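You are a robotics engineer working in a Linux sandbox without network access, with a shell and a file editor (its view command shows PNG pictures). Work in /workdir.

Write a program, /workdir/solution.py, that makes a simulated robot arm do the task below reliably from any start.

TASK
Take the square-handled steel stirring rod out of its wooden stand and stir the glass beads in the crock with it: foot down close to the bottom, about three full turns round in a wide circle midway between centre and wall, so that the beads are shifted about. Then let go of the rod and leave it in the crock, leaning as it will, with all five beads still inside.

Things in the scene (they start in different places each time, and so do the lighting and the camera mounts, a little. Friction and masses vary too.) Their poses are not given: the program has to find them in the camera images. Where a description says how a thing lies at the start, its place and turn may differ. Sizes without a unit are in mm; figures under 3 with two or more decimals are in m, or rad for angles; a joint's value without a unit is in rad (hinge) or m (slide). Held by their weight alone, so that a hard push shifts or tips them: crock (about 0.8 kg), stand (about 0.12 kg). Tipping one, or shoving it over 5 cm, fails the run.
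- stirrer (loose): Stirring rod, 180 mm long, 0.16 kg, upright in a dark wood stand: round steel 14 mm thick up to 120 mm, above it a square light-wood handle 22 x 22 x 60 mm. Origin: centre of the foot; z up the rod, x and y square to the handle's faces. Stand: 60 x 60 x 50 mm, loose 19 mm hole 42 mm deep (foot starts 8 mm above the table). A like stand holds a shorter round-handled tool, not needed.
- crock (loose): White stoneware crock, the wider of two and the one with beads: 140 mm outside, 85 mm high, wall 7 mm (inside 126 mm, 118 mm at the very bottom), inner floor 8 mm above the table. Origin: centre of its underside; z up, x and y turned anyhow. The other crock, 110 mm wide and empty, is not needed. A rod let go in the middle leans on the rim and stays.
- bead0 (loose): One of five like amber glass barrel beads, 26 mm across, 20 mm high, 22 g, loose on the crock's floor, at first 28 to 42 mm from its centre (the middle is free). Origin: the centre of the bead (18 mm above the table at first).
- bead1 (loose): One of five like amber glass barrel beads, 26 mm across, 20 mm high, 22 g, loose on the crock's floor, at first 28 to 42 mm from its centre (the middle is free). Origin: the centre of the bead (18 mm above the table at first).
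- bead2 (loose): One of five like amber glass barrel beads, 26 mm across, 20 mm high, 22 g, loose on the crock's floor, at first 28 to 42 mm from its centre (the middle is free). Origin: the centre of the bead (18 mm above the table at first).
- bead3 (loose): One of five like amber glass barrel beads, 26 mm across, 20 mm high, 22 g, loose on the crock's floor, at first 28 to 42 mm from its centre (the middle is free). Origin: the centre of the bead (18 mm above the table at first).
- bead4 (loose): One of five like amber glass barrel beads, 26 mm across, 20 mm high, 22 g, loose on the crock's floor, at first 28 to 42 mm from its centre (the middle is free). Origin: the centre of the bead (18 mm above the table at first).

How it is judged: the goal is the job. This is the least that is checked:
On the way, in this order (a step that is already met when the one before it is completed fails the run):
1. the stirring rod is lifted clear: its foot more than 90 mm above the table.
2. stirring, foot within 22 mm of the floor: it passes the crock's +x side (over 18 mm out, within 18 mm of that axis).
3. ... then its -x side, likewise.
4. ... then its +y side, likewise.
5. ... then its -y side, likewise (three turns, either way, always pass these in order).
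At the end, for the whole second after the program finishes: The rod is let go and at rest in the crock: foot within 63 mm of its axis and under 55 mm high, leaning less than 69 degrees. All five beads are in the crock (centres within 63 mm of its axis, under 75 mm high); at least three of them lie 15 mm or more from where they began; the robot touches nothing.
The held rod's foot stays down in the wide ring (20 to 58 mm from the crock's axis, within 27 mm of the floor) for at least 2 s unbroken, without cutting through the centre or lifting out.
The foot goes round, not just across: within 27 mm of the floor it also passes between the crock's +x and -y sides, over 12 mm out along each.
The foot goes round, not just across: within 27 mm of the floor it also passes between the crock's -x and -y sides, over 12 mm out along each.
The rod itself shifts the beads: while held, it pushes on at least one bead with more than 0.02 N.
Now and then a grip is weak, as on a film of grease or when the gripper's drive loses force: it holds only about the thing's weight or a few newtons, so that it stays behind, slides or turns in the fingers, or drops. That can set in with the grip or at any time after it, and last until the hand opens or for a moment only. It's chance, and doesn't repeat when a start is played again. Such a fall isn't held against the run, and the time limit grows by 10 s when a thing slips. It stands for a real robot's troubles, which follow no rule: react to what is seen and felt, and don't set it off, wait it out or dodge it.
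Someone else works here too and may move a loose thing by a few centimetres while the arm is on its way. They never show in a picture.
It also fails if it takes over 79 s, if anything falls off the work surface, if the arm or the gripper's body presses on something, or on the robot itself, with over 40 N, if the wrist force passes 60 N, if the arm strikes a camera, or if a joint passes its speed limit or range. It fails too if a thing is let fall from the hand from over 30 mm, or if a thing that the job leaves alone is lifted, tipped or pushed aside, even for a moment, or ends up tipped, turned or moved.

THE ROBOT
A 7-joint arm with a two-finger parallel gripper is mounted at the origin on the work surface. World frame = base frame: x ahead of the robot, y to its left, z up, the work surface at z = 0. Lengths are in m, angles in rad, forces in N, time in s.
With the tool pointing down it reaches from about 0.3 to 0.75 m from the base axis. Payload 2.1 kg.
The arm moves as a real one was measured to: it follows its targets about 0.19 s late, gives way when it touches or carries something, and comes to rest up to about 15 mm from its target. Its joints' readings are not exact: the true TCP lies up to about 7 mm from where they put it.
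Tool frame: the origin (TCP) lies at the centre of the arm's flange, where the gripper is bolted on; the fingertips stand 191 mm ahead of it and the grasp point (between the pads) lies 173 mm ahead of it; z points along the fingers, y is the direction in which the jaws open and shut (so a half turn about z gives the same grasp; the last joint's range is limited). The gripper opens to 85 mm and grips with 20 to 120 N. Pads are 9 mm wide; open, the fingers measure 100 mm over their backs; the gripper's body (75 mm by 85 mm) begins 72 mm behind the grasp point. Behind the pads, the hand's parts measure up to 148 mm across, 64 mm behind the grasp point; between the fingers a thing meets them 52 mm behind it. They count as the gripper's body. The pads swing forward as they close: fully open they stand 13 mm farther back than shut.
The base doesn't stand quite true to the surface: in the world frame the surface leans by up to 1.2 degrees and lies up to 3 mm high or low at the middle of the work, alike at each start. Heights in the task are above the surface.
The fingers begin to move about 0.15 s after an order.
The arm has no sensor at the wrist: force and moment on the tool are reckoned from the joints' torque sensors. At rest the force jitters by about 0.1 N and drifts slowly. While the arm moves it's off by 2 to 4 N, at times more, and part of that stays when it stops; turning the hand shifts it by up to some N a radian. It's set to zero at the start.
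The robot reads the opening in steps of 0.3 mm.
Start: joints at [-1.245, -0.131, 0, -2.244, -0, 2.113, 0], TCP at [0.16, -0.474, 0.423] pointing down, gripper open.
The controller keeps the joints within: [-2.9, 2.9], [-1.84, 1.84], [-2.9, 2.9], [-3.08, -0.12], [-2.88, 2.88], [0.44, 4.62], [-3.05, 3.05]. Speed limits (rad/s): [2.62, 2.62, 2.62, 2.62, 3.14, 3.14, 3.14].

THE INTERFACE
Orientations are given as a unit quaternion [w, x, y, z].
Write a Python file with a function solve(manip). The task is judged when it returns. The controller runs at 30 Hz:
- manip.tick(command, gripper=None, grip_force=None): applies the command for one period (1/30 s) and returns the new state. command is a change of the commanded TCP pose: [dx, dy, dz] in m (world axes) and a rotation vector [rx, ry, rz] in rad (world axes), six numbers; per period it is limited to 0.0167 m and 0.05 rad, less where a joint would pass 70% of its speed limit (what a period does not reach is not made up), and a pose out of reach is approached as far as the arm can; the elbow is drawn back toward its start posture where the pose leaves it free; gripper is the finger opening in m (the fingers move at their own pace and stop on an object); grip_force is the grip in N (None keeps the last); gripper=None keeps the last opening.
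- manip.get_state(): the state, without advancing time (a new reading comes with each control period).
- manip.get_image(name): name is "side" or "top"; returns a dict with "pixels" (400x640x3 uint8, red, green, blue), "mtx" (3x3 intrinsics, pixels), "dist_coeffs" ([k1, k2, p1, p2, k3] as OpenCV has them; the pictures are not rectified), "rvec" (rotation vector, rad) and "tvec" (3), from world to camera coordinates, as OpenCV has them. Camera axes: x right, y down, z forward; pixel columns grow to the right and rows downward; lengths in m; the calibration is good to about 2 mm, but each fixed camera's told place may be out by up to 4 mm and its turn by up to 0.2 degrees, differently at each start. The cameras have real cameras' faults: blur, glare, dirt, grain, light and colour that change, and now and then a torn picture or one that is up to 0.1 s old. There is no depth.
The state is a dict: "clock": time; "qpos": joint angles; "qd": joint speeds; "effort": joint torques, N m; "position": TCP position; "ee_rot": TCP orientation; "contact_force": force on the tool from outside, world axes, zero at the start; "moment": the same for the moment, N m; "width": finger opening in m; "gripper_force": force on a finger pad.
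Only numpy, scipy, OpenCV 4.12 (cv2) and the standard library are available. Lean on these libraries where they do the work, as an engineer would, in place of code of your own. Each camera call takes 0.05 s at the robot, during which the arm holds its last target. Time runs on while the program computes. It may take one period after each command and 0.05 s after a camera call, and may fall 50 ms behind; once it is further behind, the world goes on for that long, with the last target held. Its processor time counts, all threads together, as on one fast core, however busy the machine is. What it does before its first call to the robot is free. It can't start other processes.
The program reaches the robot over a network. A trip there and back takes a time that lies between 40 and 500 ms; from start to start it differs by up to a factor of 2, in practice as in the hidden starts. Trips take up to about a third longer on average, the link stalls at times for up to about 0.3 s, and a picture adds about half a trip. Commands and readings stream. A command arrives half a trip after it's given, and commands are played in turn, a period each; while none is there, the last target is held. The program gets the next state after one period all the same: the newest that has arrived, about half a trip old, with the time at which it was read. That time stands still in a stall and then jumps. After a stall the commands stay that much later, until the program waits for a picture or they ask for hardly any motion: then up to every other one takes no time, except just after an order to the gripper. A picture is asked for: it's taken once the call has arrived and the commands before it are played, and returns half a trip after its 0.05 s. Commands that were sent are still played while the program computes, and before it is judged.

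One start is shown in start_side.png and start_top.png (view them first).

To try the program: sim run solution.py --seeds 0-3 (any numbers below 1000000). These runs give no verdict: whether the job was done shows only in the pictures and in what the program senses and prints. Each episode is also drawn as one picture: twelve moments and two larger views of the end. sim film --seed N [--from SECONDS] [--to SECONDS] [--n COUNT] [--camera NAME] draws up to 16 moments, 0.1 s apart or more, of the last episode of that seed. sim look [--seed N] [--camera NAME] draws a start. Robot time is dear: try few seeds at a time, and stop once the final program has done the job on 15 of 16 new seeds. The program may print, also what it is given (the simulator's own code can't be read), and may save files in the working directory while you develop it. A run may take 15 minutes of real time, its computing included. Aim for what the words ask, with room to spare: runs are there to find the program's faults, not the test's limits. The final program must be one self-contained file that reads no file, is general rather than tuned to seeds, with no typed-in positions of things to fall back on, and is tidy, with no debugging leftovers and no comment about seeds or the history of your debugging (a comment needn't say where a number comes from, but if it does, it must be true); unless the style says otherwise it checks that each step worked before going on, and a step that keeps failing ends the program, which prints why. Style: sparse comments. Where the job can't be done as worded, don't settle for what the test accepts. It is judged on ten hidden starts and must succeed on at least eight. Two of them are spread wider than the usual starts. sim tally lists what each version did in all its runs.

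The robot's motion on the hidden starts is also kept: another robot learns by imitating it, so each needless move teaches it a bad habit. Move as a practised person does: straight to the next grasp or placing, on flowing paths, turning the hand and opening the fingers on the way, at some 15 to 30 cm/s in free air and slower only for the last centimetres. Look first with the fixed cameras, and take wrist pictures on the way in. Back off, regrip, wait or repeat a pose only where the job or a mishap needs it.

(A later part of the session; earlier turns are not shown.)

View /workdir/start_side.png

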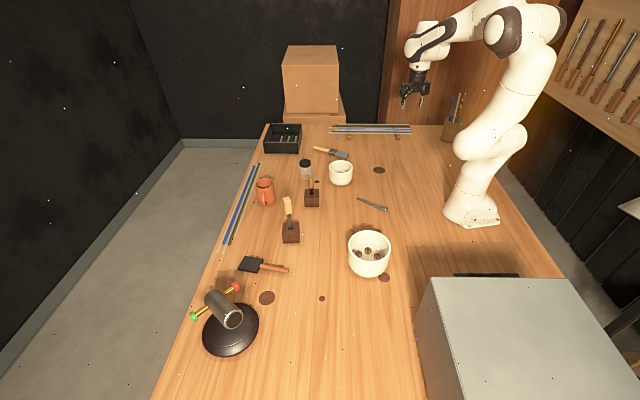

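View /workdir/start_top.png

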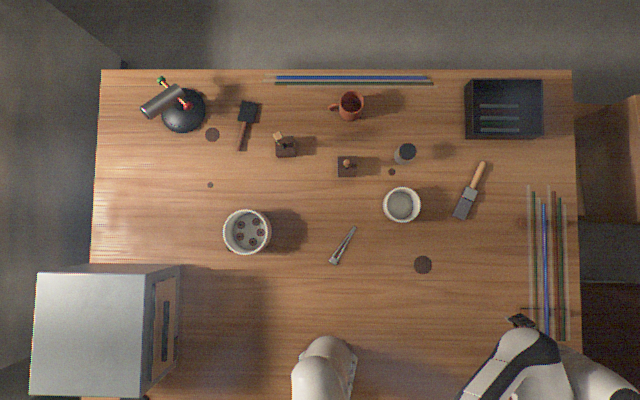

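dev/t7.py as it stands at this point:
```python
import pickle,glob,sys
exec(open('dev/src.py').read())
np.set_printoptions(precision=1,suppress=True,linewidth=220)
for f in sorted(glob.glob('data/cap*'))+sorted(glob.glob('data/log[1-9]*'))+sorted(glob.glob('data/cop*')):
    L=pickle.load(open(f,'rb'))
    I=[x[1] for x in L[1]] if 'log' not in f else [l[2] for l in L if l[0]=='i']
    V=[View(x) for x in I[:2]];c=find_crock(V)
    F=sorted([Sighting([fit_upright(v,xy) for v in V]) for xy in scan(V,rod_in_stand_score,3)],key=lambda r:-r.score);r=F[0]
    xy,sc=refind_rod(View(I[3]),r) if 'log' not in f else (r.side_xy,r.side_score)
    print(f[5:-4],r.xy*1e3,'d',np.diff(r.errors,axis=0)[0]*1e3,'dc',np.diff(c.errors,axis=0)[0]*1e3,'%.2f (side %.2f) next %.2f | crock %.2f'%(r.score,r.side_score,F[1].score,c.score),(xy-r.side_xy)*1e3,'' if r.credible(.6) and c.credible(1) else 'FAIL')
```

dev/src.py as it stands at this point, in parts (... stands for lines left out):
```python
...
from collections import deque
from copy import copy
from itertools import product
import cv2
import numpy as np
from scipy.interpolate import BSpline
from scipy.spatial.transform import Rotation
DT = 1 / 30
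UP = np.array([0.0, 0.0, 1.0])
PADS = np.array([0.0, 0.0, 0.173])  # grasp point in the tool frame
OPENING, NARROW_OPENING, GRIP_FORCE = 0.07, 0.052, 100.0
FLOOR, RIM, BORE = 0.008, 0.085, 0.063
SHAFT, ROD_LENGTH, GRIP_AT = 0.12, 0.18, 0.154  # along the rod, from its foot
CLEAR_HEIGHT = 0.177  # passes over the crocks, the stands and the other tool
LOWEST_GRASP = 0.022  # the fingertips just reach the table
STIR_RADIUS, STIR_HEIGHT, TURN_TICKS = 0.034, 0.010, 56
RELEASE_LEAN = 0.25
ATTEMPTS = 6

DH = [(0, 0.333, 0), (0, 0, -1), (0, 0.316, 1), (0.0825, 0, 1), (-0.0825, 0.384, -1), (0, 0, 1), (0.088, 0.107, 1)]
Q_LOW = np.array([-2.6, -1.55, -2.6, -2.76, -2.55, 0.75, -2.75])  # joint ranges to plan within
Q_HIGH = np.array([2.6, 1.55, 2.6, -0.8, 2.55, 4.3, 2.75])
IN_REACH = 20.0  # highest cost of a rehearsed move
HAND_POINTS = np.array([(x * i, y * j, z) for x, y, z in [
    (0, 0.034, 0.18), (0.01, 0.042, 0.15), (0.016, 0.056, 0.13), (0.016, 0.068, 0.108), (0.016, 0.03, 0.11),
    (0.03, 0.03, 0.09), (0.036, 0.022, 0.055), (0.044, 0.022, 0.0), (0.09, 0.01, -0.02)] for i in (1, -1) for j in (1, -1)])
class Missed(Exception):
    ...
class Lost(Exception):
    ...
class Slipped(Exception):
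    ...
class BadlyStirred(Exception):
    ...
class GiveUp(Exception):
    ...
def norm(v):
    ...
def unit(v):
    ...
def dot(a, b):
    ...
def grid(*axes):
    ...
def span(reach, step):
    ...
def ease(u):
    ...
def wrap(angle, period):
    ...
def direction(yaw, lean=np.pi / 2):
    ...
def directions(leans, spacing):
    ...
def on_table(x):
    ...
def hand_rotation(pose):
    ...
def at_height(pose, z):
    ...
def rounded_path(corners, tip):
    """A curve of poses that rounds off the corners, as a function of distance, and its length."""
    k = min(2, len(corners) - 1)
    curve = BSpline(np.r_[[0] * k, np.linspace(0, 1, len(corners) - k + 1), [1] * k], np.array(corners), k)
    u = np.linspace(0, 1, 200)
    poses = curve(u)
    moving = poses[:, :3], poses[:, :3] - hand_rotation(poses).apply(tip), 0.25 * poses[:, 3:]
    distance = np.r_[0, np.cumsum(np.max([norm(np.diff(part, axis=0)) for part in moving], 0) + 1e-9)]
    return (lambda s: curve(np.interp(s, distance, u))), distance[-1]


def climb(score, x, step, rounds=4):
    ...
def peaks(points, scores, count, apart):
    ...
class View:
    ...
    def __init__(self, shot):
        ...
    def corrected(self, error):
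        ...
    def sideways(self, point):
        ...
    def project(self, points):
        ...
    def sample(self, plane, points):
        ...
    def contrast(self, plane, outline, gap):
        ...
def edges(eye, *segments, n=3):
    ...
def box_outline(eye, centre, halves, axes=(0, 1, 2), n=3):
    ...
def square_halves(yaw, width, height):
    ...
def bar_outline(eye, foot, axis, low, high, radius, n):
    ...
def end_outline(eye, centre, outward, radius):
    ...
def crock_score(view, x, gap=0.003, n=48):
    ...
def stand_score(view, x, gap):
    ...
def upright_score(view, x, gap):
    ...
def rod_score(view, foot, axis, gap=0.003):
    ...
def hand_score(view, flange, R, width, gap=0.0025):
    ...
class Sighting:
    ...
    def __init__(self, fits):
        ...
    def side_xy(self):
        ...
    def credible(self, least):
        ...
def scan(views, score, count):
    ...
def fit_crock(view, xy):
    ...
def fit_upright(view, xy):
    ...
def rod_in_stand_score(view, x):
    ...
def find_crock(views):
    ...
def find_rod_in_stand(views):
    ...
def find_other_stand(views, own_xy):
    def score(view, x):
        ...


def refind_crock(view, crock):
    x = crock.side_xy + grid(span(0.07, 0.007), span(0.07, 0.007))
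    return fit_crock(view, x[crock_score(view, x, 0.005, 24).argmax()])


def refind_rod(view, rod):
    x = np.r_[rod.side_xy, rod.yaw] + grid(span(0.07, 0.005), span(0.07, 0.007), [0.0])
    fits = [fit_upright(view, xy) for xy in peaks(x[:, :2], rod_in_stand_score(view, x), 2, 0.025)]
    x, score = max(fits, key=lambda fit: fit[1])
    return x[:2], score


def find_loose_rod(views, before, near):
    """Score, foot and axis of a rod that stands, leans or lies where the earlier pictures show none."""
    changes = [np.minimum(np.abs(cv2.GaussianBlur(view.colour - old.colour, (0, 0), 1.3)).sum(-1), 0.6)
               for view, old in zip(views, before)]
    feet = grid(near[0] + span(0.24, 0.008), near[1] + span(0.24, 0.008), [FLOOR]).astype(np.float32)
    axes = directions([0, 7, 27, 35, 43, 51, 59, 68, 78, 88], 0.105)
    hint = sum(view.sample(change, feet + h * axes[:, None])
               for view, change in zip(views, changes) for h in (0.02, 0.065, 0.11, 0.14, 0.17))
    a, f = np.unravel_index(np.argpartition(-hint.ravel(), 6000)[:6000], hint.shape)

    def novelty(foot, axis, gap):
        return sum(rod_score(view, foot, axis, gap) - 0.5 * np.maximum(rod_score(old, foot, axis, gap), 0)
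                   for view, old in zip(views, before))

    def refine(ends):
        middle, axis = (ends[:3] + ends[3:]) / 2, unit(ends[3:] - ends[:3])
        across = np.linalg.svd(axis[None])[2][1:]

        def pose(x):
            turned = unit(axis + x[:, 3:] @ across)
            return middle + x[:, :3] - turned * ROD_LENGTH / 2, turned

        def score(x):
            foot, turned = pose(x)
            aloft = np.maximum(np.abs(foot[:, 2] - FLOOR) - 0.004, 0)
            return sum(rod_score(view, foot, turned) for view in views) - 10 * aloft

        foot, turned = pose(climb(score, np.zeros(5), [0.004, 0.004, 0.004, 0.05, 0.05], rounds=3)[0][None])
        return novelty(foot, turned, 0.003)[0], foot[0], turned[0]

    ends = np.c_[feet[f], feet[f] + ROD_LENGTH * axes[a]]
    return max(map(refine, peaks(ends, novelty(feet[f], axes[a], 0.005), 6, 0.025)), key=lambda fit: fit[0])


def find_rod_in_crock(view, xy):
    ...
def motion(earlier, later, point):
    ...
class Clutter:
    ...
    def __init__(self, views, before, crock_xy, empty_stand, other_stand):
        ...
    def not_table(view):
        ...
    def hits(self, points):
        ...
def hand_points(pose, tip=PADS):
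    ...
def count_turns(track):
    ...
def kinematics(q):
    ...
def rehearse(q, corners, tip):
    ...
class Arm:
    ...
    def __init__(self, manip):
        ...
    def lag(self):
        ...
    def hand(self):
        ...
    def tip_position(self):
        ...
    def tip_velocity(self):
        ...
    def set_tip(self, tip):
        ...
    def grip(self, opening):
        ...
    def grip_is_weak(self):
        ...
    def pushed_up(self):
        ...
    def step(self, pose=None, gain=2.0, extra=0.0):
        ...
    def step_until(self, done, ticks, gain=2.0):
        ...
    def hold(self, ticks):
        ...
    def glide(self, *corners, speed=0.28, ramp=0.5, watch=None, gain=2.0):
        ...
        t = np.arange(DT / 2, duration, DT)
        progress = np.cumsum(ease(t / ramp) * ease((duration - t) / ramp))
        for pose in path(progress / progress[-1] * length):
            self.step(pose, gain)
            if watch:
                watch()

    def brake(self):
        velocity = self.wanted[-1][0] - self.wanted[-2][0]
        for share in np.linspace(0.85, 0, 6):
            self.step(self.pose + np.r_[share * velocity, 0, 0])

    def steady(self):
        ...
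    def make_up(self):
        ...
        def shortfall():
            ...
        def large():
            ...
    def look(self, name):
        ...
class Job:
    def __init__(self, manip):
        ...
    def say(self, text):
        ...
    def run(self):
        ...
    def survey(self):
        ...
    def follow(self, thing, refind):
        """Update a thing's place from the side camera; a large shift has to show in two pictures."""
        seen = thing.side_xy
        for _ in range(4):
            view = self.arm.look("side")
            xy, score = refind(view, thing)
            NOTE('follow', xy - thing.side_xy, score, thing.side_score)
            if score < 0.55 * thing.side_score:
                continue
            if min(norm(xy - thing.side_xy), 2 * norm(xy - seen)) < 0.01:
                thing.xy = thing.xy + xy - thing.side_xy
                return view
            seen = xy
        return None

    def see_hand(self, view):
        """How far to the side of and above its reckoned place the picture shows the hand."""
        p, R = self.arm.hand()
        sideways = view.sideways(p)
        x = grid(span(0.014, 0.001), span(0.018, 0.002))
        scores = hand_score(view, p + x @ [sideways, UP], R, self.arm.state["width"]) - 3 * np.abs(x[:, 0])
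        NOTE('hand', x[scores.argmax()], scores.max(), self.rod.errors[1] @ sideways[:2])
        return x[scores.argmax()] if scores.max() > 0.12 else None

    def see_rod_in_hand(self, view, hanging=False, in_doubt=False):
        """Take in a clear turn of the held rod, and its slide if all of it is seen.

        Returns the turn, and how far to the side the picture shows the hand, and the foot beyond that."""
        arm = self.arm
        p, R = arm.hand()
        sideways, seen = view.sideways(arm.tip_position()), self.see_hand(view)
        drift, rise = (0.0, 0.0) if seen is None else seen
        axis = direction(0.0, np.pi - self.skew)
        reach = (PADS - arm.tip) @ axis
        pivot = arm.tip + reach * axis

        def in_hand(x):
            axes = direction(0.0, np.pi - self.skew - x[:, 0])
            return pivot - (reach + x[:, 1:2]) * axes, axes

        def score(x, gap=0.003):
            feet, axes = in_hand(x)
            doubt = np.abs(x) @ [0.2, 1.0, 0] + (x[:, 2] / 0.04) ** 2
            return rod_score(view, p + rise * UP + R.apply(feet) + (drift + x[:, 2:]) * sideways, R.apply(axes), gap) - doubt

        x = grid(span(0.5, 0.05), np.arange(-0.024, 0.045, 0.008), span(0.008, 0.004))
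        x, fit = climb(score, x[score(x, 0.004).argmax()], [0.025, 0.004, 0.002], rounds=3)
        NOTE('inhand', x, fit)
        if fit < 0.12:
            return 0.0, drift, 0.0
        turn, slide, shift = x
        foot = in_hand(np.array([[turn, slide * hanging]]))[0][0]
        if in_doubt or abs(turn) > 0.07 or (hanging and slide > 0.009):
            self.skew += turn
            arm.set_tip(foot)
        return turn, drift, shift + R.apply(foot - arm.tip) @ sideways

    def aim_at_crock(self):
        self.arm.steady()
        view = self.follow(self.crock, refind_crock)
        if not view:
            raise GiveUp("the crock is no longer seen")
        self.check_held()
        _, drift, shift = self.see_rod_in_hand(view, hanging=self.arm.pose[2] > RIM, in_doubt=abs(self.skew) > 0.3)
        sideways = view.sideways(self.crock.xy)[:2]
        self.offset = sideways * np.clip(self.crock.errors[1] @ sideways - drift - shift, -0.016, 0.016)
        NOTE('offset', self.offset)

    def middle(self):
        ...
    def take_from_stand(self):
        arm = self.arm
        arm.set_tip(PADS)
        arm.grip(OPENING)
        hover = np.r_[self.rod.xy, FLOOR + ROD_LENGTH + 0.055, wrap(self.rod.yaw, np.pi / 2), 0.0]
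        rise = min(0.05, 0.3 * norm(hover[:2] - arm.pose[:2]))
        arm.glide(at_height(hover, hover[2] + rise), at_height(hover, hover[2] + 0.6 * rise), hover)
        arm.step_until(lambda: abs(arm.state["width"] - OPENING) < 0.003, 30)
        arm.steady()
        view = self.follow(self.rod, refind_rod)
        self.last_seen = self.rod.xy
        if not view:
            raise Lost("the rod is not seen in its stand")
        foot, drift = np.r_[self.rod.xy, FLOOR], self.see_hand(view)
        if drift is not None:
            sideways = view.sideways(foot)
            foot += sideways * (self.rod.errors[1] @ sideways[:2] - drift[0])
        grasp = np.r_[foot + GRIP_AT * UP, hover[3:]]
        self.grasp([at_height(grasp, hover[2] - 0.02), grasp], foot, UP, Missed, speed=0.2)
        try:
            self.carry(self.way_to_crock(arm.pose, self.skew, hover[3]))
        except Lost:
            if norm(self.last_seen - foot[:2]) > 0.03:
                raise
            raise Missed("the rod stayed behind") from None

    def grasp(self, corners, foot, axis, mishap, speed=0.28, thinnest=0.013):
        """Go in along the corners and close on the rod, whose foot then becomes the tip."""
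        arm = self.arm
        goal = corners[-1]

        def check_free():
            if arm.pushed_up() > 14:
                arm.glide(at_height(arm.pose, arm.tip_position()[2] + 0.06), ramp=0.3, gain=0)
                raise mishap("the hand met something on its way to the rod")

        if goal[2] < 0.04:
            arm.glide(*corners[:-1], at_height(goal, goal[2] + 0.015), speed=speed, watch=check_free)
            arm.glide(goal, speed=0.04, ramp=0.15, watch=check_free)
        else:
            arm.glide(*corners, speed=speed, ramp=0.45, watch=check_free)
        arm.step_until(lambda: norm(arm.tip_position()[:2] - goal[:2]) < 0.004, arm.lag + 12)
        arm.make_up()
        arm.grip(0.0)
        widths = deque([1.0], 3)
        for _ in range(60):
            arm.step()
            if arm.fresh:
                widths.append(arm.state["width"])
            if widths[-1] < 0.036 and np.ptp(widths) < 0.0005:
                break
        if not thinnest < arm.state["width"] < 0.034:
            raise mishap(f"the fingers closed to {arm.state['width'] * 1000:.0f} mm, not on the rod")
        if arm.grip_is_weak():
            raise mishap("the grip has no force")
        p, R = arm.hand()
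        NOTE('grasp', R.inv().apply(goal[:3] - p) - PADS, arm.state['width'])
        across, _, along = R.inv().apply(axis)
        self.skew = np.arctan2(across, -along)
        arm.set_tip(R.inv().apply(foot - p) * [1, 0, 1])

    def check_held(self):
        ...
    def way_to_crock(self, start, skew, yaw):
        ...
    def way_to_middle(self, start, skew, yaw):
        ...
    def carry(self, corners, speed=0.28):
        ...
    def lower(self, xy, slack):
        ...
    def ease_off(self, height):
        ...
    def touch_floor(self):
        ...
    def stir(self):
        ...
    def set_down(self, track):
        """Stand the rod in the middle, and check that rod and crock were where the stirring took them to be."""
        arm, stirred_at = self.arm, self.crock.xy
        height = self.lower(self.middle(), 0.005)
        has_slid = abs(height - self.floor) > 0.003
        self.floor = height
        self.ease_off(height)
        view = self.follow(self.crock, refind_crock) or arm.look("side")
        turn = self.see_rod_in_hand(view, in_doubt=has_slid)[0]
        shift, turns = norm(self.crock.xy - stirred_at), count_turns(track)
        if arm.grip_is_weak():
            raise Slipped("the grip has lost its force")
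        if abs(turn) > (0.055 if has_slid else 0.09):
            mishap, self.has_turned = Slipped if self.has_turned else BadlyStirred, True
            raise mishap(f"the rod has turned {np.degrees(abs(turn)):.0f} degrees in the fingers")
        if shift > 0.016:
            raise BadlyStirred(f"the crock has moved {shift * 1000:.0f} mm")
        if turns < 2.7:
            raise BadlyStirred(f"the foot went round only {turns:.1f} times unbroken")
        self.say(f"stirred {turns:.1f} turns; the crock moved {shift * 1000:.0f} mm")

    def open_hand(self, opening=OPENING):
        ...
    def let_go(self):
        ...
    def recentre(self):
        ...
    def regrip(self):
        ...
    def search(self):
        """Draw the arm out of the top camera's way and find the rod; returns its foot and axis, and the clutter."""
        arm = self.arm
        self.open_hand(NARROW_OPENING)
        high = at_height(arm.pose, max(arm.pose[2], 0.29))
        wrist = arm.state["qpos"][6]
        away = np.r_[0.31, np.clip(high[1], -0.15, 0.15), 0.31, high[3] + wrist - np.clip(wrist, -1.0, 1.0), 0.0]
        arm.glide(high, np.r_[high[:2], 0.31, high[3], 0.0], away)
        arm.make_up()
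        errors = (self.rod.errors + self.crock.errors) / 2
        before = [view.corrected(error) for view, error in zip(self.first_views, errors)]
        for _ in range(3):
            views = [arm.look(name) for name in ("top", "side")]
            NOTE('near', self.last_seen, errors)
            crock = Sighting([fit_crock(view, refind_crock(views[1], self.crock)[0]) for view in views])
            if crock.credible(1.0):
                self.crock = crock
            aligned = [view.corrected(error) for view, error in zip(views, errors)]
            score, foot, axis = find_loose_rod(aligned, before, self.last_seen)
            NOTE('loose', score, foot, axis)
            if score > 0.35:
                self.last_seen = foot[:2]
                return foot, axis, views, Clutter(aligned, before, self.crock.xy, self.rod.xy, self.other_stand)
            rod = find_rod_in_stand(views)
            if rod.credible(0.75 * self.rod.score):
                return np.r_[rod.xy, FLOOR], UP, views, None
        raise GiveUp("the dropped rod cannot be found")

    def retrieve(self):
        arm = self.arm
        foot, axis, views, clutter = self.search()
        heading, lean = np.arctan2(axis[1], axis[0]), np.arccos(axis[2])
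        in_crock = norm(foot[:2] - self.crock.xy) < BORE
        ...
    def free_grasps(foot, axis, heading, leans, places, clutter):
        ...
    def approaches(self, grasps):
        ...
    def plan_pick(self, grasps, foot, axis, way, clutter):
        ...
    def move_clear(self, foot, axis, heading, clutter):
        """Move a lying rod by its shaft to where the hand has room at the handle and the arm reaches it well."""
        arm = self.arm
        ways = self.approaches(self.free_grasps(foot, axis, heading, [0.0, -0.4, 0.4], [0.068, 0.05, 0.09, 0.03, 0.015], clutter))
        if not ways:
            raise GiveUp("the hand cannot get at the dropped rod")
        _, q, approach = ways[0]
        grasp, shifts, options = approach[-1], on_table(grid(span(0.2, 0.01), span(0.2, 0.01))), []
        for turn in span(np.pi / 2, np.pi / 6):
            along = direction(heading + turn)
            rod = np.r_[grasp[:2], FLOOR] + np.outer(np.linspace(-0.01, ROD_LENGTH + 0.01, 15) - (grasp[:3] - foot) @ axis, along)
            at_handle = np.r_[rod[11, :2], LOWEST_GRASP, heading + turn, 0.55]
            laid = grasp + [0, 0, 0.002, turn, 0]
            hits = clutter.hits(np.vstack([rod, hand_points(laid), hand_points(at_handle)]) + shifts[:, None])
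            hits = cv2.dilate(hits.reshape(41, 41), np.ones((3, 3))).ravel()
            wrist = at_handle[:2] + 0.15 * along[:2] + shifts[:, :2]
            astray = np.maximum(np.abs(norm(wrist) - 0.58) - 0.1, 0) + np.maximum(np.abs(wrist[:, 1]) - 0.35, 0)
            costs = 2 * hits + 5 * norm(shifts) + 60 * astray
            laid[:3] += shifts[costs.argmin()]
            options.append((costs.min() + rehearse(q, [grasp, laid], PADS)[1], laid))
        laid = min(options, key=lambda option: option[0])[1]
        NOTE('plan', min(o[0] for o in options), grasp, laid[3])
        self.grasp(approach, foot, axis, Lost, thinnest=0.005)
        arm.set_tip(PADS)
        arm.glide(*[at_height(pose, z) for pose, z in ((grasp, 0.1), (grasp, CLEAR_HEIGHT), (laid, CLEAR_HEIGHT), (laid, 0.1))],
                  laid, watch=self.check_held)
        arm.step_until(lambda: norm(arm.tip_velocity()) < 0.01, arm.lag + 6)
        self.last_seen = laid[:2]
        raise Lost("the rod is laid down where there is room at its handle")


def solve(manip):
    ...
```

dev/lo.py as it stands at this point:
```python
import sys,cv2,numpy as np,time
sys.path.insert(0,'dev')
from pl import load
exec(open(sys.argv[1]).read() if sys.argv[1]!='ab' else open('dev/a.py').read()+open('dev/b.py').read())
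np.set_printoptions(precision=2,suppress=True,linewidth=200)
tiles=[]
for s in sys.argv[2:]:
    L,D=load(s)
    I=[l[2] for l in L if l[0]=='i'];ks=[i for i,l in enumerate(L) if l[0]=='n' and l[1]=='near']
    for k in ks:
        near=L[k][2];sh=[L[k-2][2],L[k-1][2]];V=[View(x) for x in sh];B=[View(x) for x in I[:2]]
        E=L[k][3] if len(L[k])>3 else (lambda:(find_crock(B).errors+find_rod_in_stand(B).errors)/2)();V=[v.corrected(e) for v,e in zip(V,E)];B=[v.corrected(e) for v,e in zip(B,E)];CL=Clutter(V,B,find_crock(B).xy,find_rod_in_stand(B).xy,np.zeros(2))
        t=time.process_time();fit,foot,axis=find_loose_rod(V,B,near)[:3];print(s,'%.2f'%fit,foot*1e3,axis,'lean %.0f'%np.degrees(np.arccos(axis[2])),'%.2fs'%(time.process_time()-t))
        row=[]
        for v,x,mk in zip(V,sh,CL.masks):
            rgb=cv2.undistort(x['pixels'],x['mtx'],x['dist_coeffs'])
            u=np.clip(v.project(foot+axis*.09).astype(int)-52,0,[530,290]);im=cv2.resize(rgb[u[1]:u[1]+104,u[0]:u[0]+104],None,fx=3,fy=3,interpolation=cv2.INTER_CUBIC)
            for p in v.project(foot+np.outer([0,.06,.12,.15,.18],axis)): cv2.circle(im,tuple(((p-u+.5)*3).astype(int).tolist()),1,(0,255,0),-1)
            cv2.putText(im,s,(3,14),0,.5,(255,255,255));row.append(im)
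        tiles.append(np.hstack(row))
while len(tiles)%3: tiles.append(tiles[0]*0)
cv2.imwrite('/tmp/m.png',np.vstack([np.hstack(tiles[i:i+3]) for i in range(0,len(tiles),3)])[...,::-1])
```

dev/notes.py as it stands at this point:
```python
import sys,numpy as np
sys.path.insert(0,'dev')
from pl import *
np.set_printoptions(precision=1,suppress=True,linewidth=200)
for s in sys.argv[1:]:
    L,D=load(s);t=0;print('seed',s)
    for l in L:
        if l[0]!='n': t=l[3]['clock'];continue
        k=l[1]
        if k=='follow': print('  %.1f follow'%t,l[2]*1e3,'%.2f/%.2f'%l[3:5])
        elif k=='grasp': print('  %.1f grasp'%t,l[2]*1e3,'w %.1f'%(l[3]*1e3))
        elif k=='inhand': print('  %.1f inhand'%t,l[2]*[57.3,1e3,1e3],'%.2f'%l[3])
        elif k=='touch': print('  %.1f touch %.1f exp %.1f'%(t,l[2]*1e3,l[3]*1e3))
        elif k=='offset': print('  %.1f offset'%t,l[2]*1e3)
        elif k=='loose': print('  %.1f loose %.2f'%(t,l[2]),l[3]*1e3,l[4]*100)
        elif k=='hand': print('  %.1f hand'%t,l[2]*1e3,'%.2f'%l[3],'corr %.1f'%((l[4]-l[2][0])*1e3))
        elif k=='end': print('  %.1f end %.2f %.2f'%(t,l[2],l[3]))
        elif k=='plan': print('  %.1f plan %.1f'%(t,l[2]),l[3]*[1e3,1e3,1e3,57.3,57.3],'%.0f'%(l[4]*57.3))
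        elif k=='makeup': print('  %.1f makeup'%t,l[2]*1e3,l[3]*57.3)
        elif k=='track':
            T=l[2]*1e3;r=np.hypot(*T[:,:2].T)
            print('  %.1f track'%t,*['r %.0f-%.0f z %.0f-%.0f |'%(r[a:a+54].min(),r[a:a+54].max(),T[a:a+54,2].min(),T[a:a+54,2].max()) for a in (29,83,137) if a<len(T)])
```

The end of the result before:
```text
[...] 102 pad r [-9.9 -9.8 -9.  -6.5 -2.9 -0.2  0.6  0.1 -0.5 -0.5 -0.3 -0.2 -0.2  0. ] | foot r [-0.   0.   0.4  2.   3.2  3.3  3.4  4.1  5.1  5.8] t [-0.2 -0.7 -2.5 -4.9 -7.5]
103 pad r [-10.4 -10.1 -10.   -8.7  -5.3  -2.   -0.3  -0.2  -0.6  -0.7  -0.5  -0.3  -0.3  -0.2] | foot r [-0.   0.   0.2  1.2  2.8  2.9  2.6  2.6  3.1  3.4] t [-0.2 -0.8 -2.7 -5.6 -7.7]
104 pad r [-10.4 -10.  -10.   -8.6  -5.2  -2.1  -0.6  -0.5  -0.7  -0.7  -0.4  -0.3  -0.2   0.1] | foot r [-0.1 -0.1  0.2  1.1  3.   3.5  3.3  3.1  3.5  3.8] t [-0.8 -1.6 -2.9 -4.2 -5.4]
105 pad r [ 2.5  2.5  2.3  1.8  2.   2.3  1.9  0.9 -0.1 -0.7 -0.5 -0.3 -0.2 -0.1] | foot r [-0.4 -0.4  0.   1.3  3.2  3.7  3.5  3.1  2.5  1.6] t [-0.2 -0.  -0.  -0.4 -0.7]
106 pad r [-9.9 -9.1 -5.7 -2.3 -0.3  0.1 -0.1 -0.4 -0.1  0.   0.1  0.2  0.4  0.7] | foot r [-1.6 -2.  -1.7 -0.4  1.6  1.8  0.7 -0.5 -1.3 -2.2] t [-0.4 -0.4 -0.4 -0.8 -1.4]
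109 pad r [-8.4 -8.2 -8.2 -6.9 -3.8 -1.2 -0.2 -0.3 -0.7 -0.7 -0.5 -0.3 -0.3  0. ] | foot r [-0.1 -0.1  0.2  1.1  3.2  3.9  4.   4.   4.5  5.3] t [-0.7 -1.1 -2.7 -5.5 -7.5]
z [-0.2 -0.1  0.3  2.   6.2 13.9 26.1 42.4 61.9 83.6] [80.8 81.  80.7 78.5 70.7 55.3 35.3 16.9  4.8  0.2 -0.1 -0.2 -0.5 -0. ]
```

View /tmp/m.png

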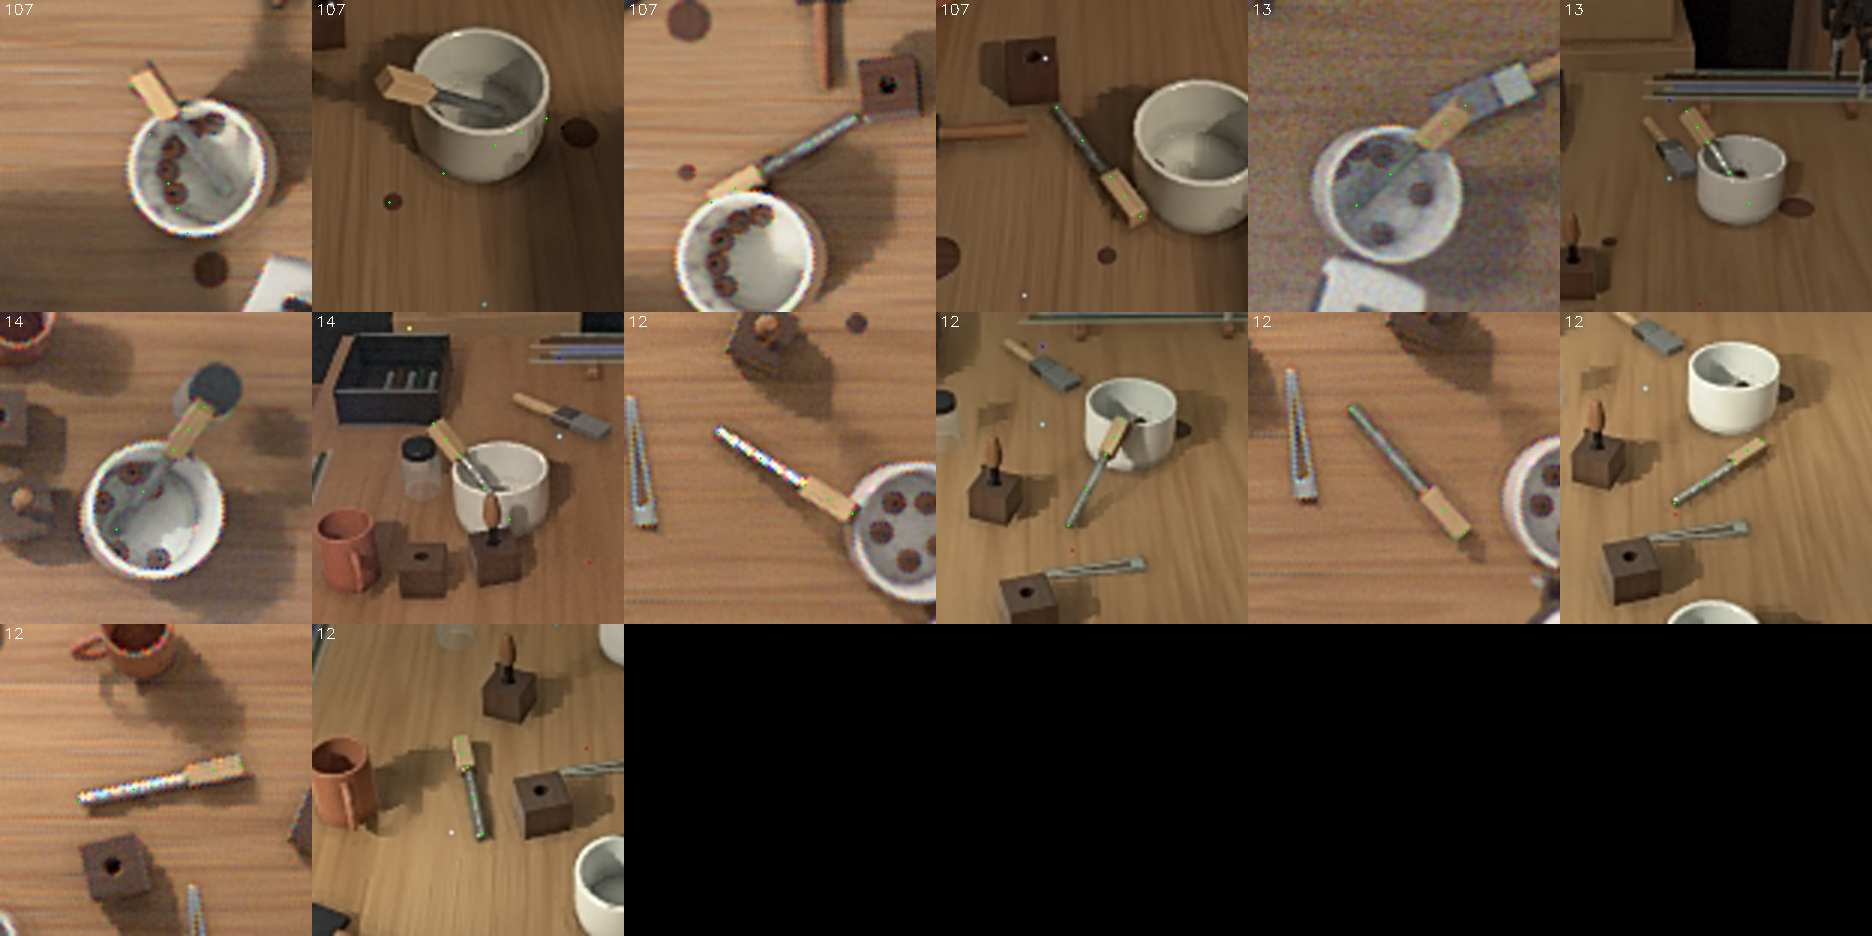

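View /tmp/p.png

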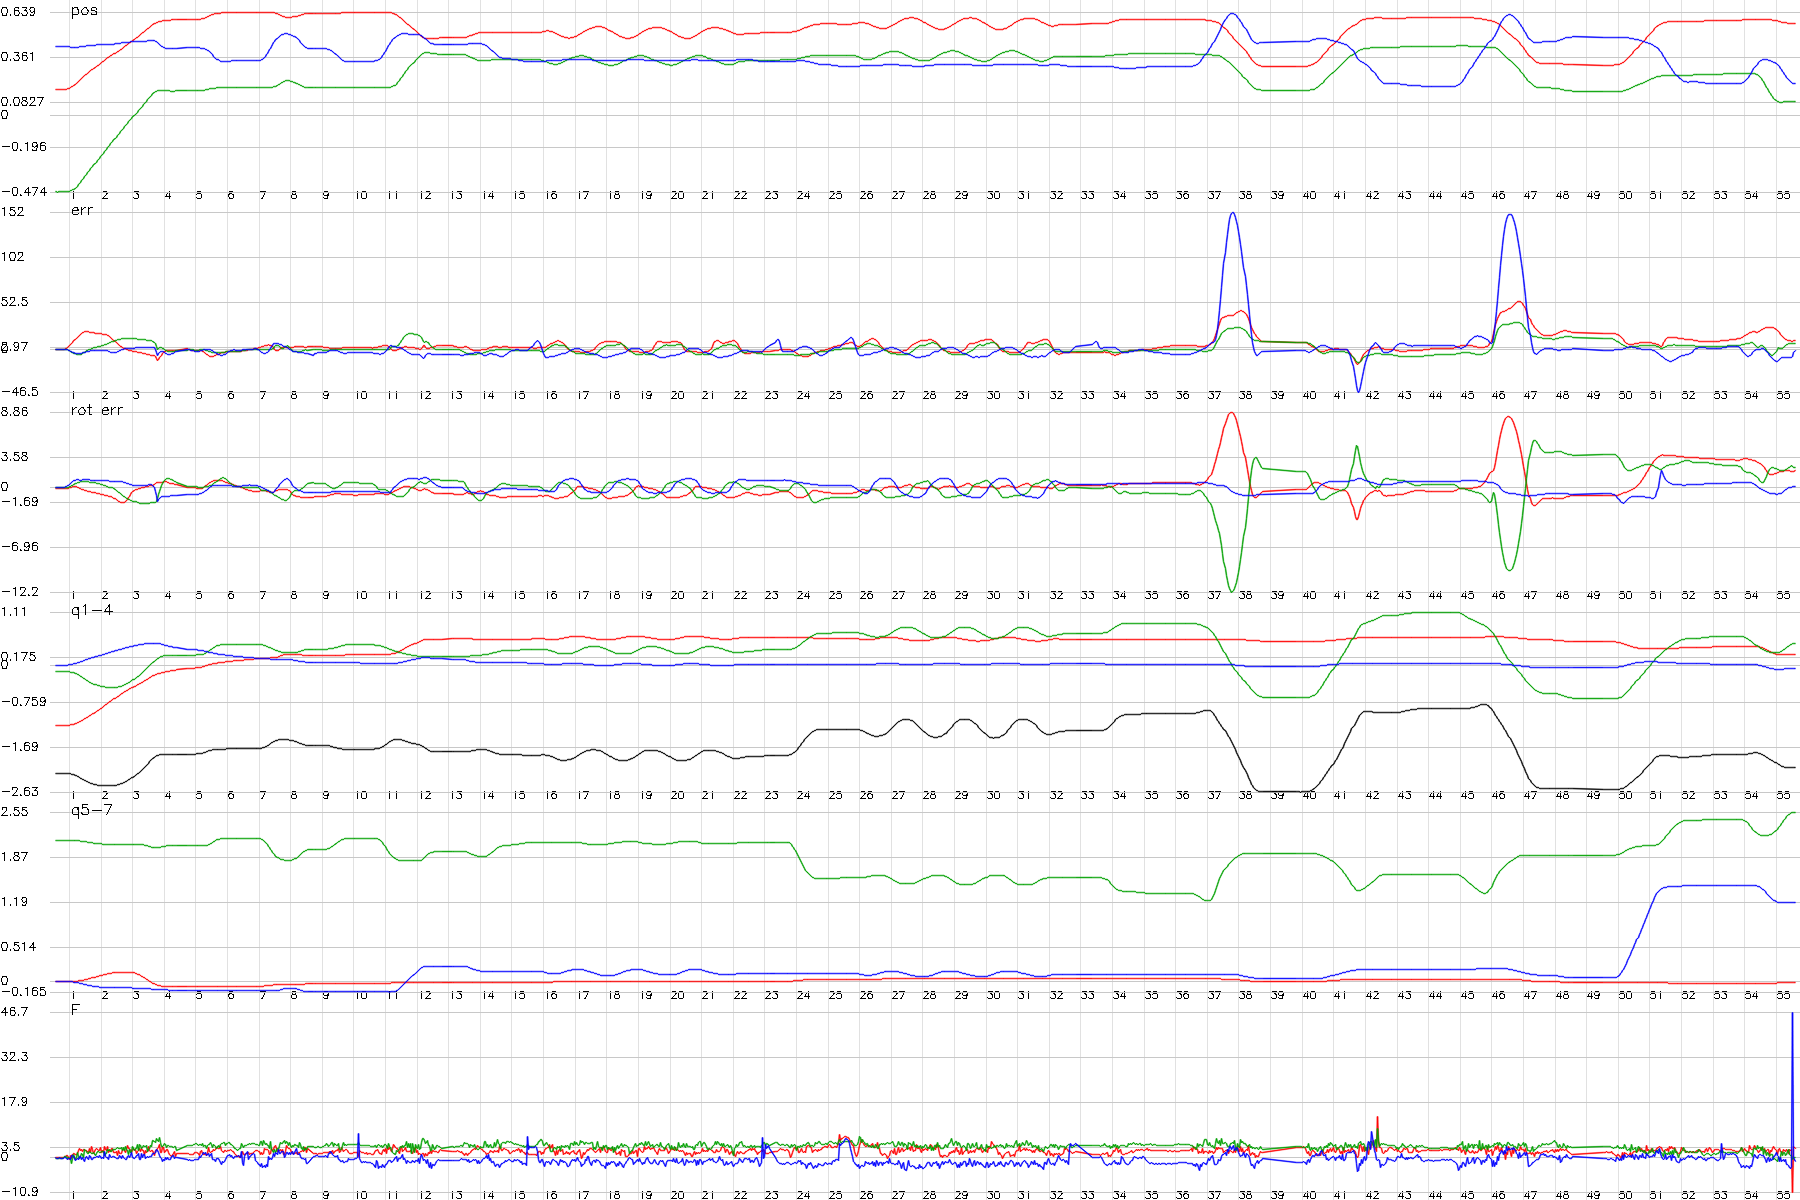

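```bash
cd /workdir; python3 - <<'E'
s=open('dev/src.py').read()
def rep(a,b,n=1):
    global s
    assert s.count(a)==n,a
    s=s.replace(a,b)
def between(a,b,new):
    global s
    i=s.index(a);j=s.index(b,i);s=s[:i]+new+s[j:]
rep('''    moving = poses[:, :3], poses[:, :3] - hand_rotation(poses).apply(tip), 0.25 * poses[:, 3:]
''','''    flanges, wrists = (poses[:, :3] - hand_rotation(poses).apply(tip + back * UP) for back in (0, 0.107))
    stretch = np.hypot(norm(wrists[:, :2]) - 0.088, wrists[:, 2] - 0.333)
    elbow = np.arccos(np.clip((0.327 ** 2 + 0.393 ** 2 - stretch ** 2) / (2 * 0.327 * 0.393), -0.98, 1))
    moving = poses[:, :3], flanges, 0.25 * poses[:, 3:], 0.28 * elbow[:, None]
''')
rep('"""A curve of poses that rounds off the corners, as a function of distance, and its length."""',
    '"""A curve of poses that rounds off the corners, and its length, in which hand and elbow turns count too."""')
rep("def find_loose_rod(views, before, near):","def find_loose_rod(views, before, near, crock_xy):")
between("    a, f = np.unravel_index","    def novelty",'''    distance = norm(feet[:, :2] - crock_xy)
    at_rim = norm((feet + axes[:, None] * (RIM / np.maximum(axes[:, None, 2:], 0.4)))[..., :2] - crock_xy)
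    rests_inside = (distance < 0.054) & ((np.abs(at_rim - 0.06) < 0.012) | (axes[:, None, 2] == 1))
    outside = np.broadcast_to(distance > 0.072, hint.shape).copy()
    for h in (0.05, 0.1, 0.15):
        point = feet + h * axes[:, None]
        outside &= (norm(point[..., :2] - crock_xy) > 0.068) | (point[..., 2] > RIM)
    likely = np.argpartition(-(hint * outside).ravel(), 5000)[:5000]
    a, f = np.unravel_index(np.r_[likely, np.flatnonzero(rests_inside)], hint.shape)

''')
between("            doubt = np.abs(x) @ [0.2","        x = grid(span(0.5",'''            feet = p + rise * UP + R.apply(feet) + (drift + x[:, 2:]) * sideways
            doubt = 0.3 * np.abs(x[:, 0]) + (x[:, 2] / 0.04) ** 2
            doubt += np.abs(x[:, 1]) if hanging else ((feet[:, 2] - rise - foot_height) / 0.035) ** 2
            return rod_score(view, feet, R.apply(axes), gap) - doubt

''')
rep("        pivot = arm.tip + reach * axis\n","        pivot = arm.tip + reach * axis\n        foot_height = max(arm.tip_position()[2], self.floor)\n")
rep('''        if fit < 0.12:
            return 0.0, drift, 0.0
        turn, slide, shift = x
''','''        unturned = grid([0.0], [x[1], 0.0], span(0.008, 0.002))
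        NOTE('margin', fit - score(unturned).max())
        if fit < 0.15 or (abs(x[0]) > 0.06 and fit < score(unturned).max() + 0.04):
            return 0.0, drift, 0.0
        turn, slide, shift = x
''')
rep('''        except Lost:
            if norm(self.last_seen - foot[:2]) > 0.03:
                raise
''','''        except Lost:
            if not self.follow(self.rod, self.refind_rod):
                raise
''')
rep("view = self.follow(self.rod, refind_rod)","view = self.follow(self.rod, self.refind_rod)")
rep("def refind_rod(view, rod):","def refind_rod(view, rod, other_stand):")
rep("    fits = [fit_upright(view, xy) for xy in peaks(x[:, :2], rod_in_stand_score(view, x), 2, 0.025)]","    x = x[norm(x[:, :2] - other_stand - rod.errors[1]) > 0.05]\n    fits = [fit_upright(view, xy) for xy in peaks(x[:, :2], rod_in_stand_score(view, x), 2, 0.025)]")
s=s.replace("self.follow(self.rod, self.refind_rod)","self.follow_rod()").replace("self.follow(self.crock, refind_crock)","self.follow_crock()")
rep("    def see_hand(",'''    def follow_rod(self):
        return self.follow(self.rod, lambda view: refind_rod(view, self.rod, self.other_stand))

    def follow_crock(self):
        return self.follow(self.crock, lambda view: refind_crock(view, self.crock))

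    def see_hand(''')
rep("xy, score = refind(view, thing)","xy, score = refind(view)")
rep('''        if goal[2] < 0.04:
            arm.glide(*corners[:-1], at_height(goal, goal[2] + 0.015), speed=speed, watch=check_free)
            arm.glide(goal, speed=0.04, ramp=0.15, watch=check_free)
        else:
            arm.glide(*corners, speed=speed, ramp=0.45, watch=check_free)
''','''        if goal[2] < 0.04:
            arm.land(*corners, watch=check_free)
        else:
            arm.glide(*corners, speed=speed, ramp=0.45, watch=check_free)
''')
rep("    def brake(self):",'''    def land(self, *corners, watch):
        self.glide(*corners[:-1], at_height(corners[-1], corners[-1][2] + 0.02), watch=watch)
        self.glide(corners[-1], speed=0.04, ramp=0.15, watch=watch)

    def brake(self):''')
between("        arm.glide(*[at_height(pose, z)","        arm.step_until(lambda: norm(arm.tip_velocity()) < 0.01",'''        way = [at_height(pose, z) for pose, z in ((grasp, 0.1), (grasp, CLEAR_HEIGHT), (laid, CLEAR_HEIGHT), (laid, 0.1))]
        arm.land(*way, at_height(laid, arm.tip_position()[2]), watch=self.check_held)
''')
rep("laid = grasp + [0, 0, 0.002, turn, 0]","laid = grasp + [0, 0, 0, turn, 0]")
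rep('''        grasp = np.r_[foot + GRIP_AT * UP, hover[3:]]
''','''        overshoot = 0.002 * unit(foot * [1, 1, 0])  # a descent ends a little too far from the base
        grasp = np.r_[foot - overshoot + GRIP_AT * UP, hover[3:]]
''')
rep("np.r_[0.31, np.clip(high[1], -0.15, 0.15), 0.31,","np.r_[0.29, self.last_seen[1] - np.copysign(0.28, self.last_seen[1]), 0.31,")
between("            aligned = [view.corrected(error)","        raise GiveUp(\"the dropped rod cannot",'''            rod = find_rod_in_stand(views)
            if rod.credible(0.78 * self.rod.score) and min(norm(rod.xy - xy) for xy in (self.other_stand, self.crock.xy)) > 0.06:
                return np.r_[rod.xy, FLOOR], UP, views, None
            aligned = [view.corrected(error) for view, error in zip(views, errors)]
            score, foot, axis = find_loose_rod(aligned, before, self.last_seen, self.crock.xy)
            NOTE('loose', score, foot, axis)
            if score > 0.35:
                self.last_seen = foot[:2]
                return foot, axis, views, Clutter(aligned, before, self.crock.xy, self.rod.xy, self.other_stand)
''')
rep("ATTEMPTS = 6","ATTEMPTS = 7")
open('dev/src.py','w').write(s)
s=open('dev/lo.py').read()
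s=s.replace("find_loose_rod(V,B,near)","find_loose_rod(V,B,near,fit_crock(V[0],refind_crock(V[1],find_crock(B))[0])[0])")
open('dev/lo.py','w').write(s)
s=open('dev/notes.py').read()
s=s.replace("        elif k=='track':","        elif k=='margin': print('       margin %.2f'%l[2])\n        elif k=='track':")
open('dev/notes.py','w').write(s)
E
OMP_NUM_THREADS=1 python3 dev/lo.py dev/src.py 107 13 14 12 10
cat > dev/t8.py <<'E'
import sys,glob,pickle;sys.path.insert(0,'dev')
exec(open('dev/src.py').read())
for f in sorted(glob.glob('data/log*')):
    L=pickle.load(open(f,'rb'));I=[l[2] for l in L if l[0]=='i'];V=[View(x) for x in I[:2]];r=find_rod_in_stand(V);o=find_other_stand(V,r.xy)
    last=None;out=[]
    for l in L:
        if l[0]=='i' and l[1]=='side': last=l[2]
        if l[0]=='n' and l[1] in('offset','near') and len(out)<2:
            xy,sc=refind_rod(View(last),r,o);out.append('%.2f'%(sc/r.side_score))
    print(f[8:11],out,end='; ')
E
OMP_NUM_THREADS=1 python3 dev/t8.py
```

View /tmp/m.png

```text
107 0.75 [438.16 297.77  10.21] [0.66 0.33 0.67] lean 48 1.62s
107 1.32 [610.43 209.91   6.54] [-0.52  0.85  0.04] lean 88 1.68s
13 0.65 [ 377.43 -296.88   11.47] [ 0.58 -0.42  0.69] lean 46 1.44s
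14 0.70 [ 580.77 -151.7     7.65] [ 0.6  -0.36  0.71] lean 45 1.64s
12 1.30 [480.4  -47.1    4.74] [-0.46 -0.72  0.52] lean 59 1.71s
12 1.35 [477.17 -17.37   4.85] [-0.73 -0.67  0.1 ] lean 84 1.66s
12 1.33 [609.02 171.5    8.94] [ 0.23 -0.97  0.04] lean 88 1.48s
10 1.26 [567.6   51.93   8.09] [0.62 0.79 0.04] lean 88 1.45s
10 1.38 [442.39 -73.46  10.13] [0.63 0.78 0.01] lean 90 1.51s
000 []; 001 []; 002 ['0.30']; 003 ['0.26']; 004 ['0.39']; 005 ['0.60']; 006 ['0.35', '0.76']; 007 ['0.46', '0.47']; 008 ['0.31', '0.30']; 009 ['0.34']; 010 ['0.39', '0.39']; 011 ['0.26', '0.54']; 012 ['0.41', '0.39']; 013 ['0.43', '0.43']; 014 ['0.74', '0.75']; 015 ['0.80', '0.73']; 016 ['0.49', '0.51']; 017 ['0.37', '0.40']; 018 ['0.47']; 100 ['0.28']; 101 ['0.25']; 102 ['1.05']; 103 ['0.44']; 104 ['0.43']; 105 ['0.38']; 106 ['0.59']; 107 ['0.34', '0.28']; 108 ['0.27']; 109 ['0.99'];
```

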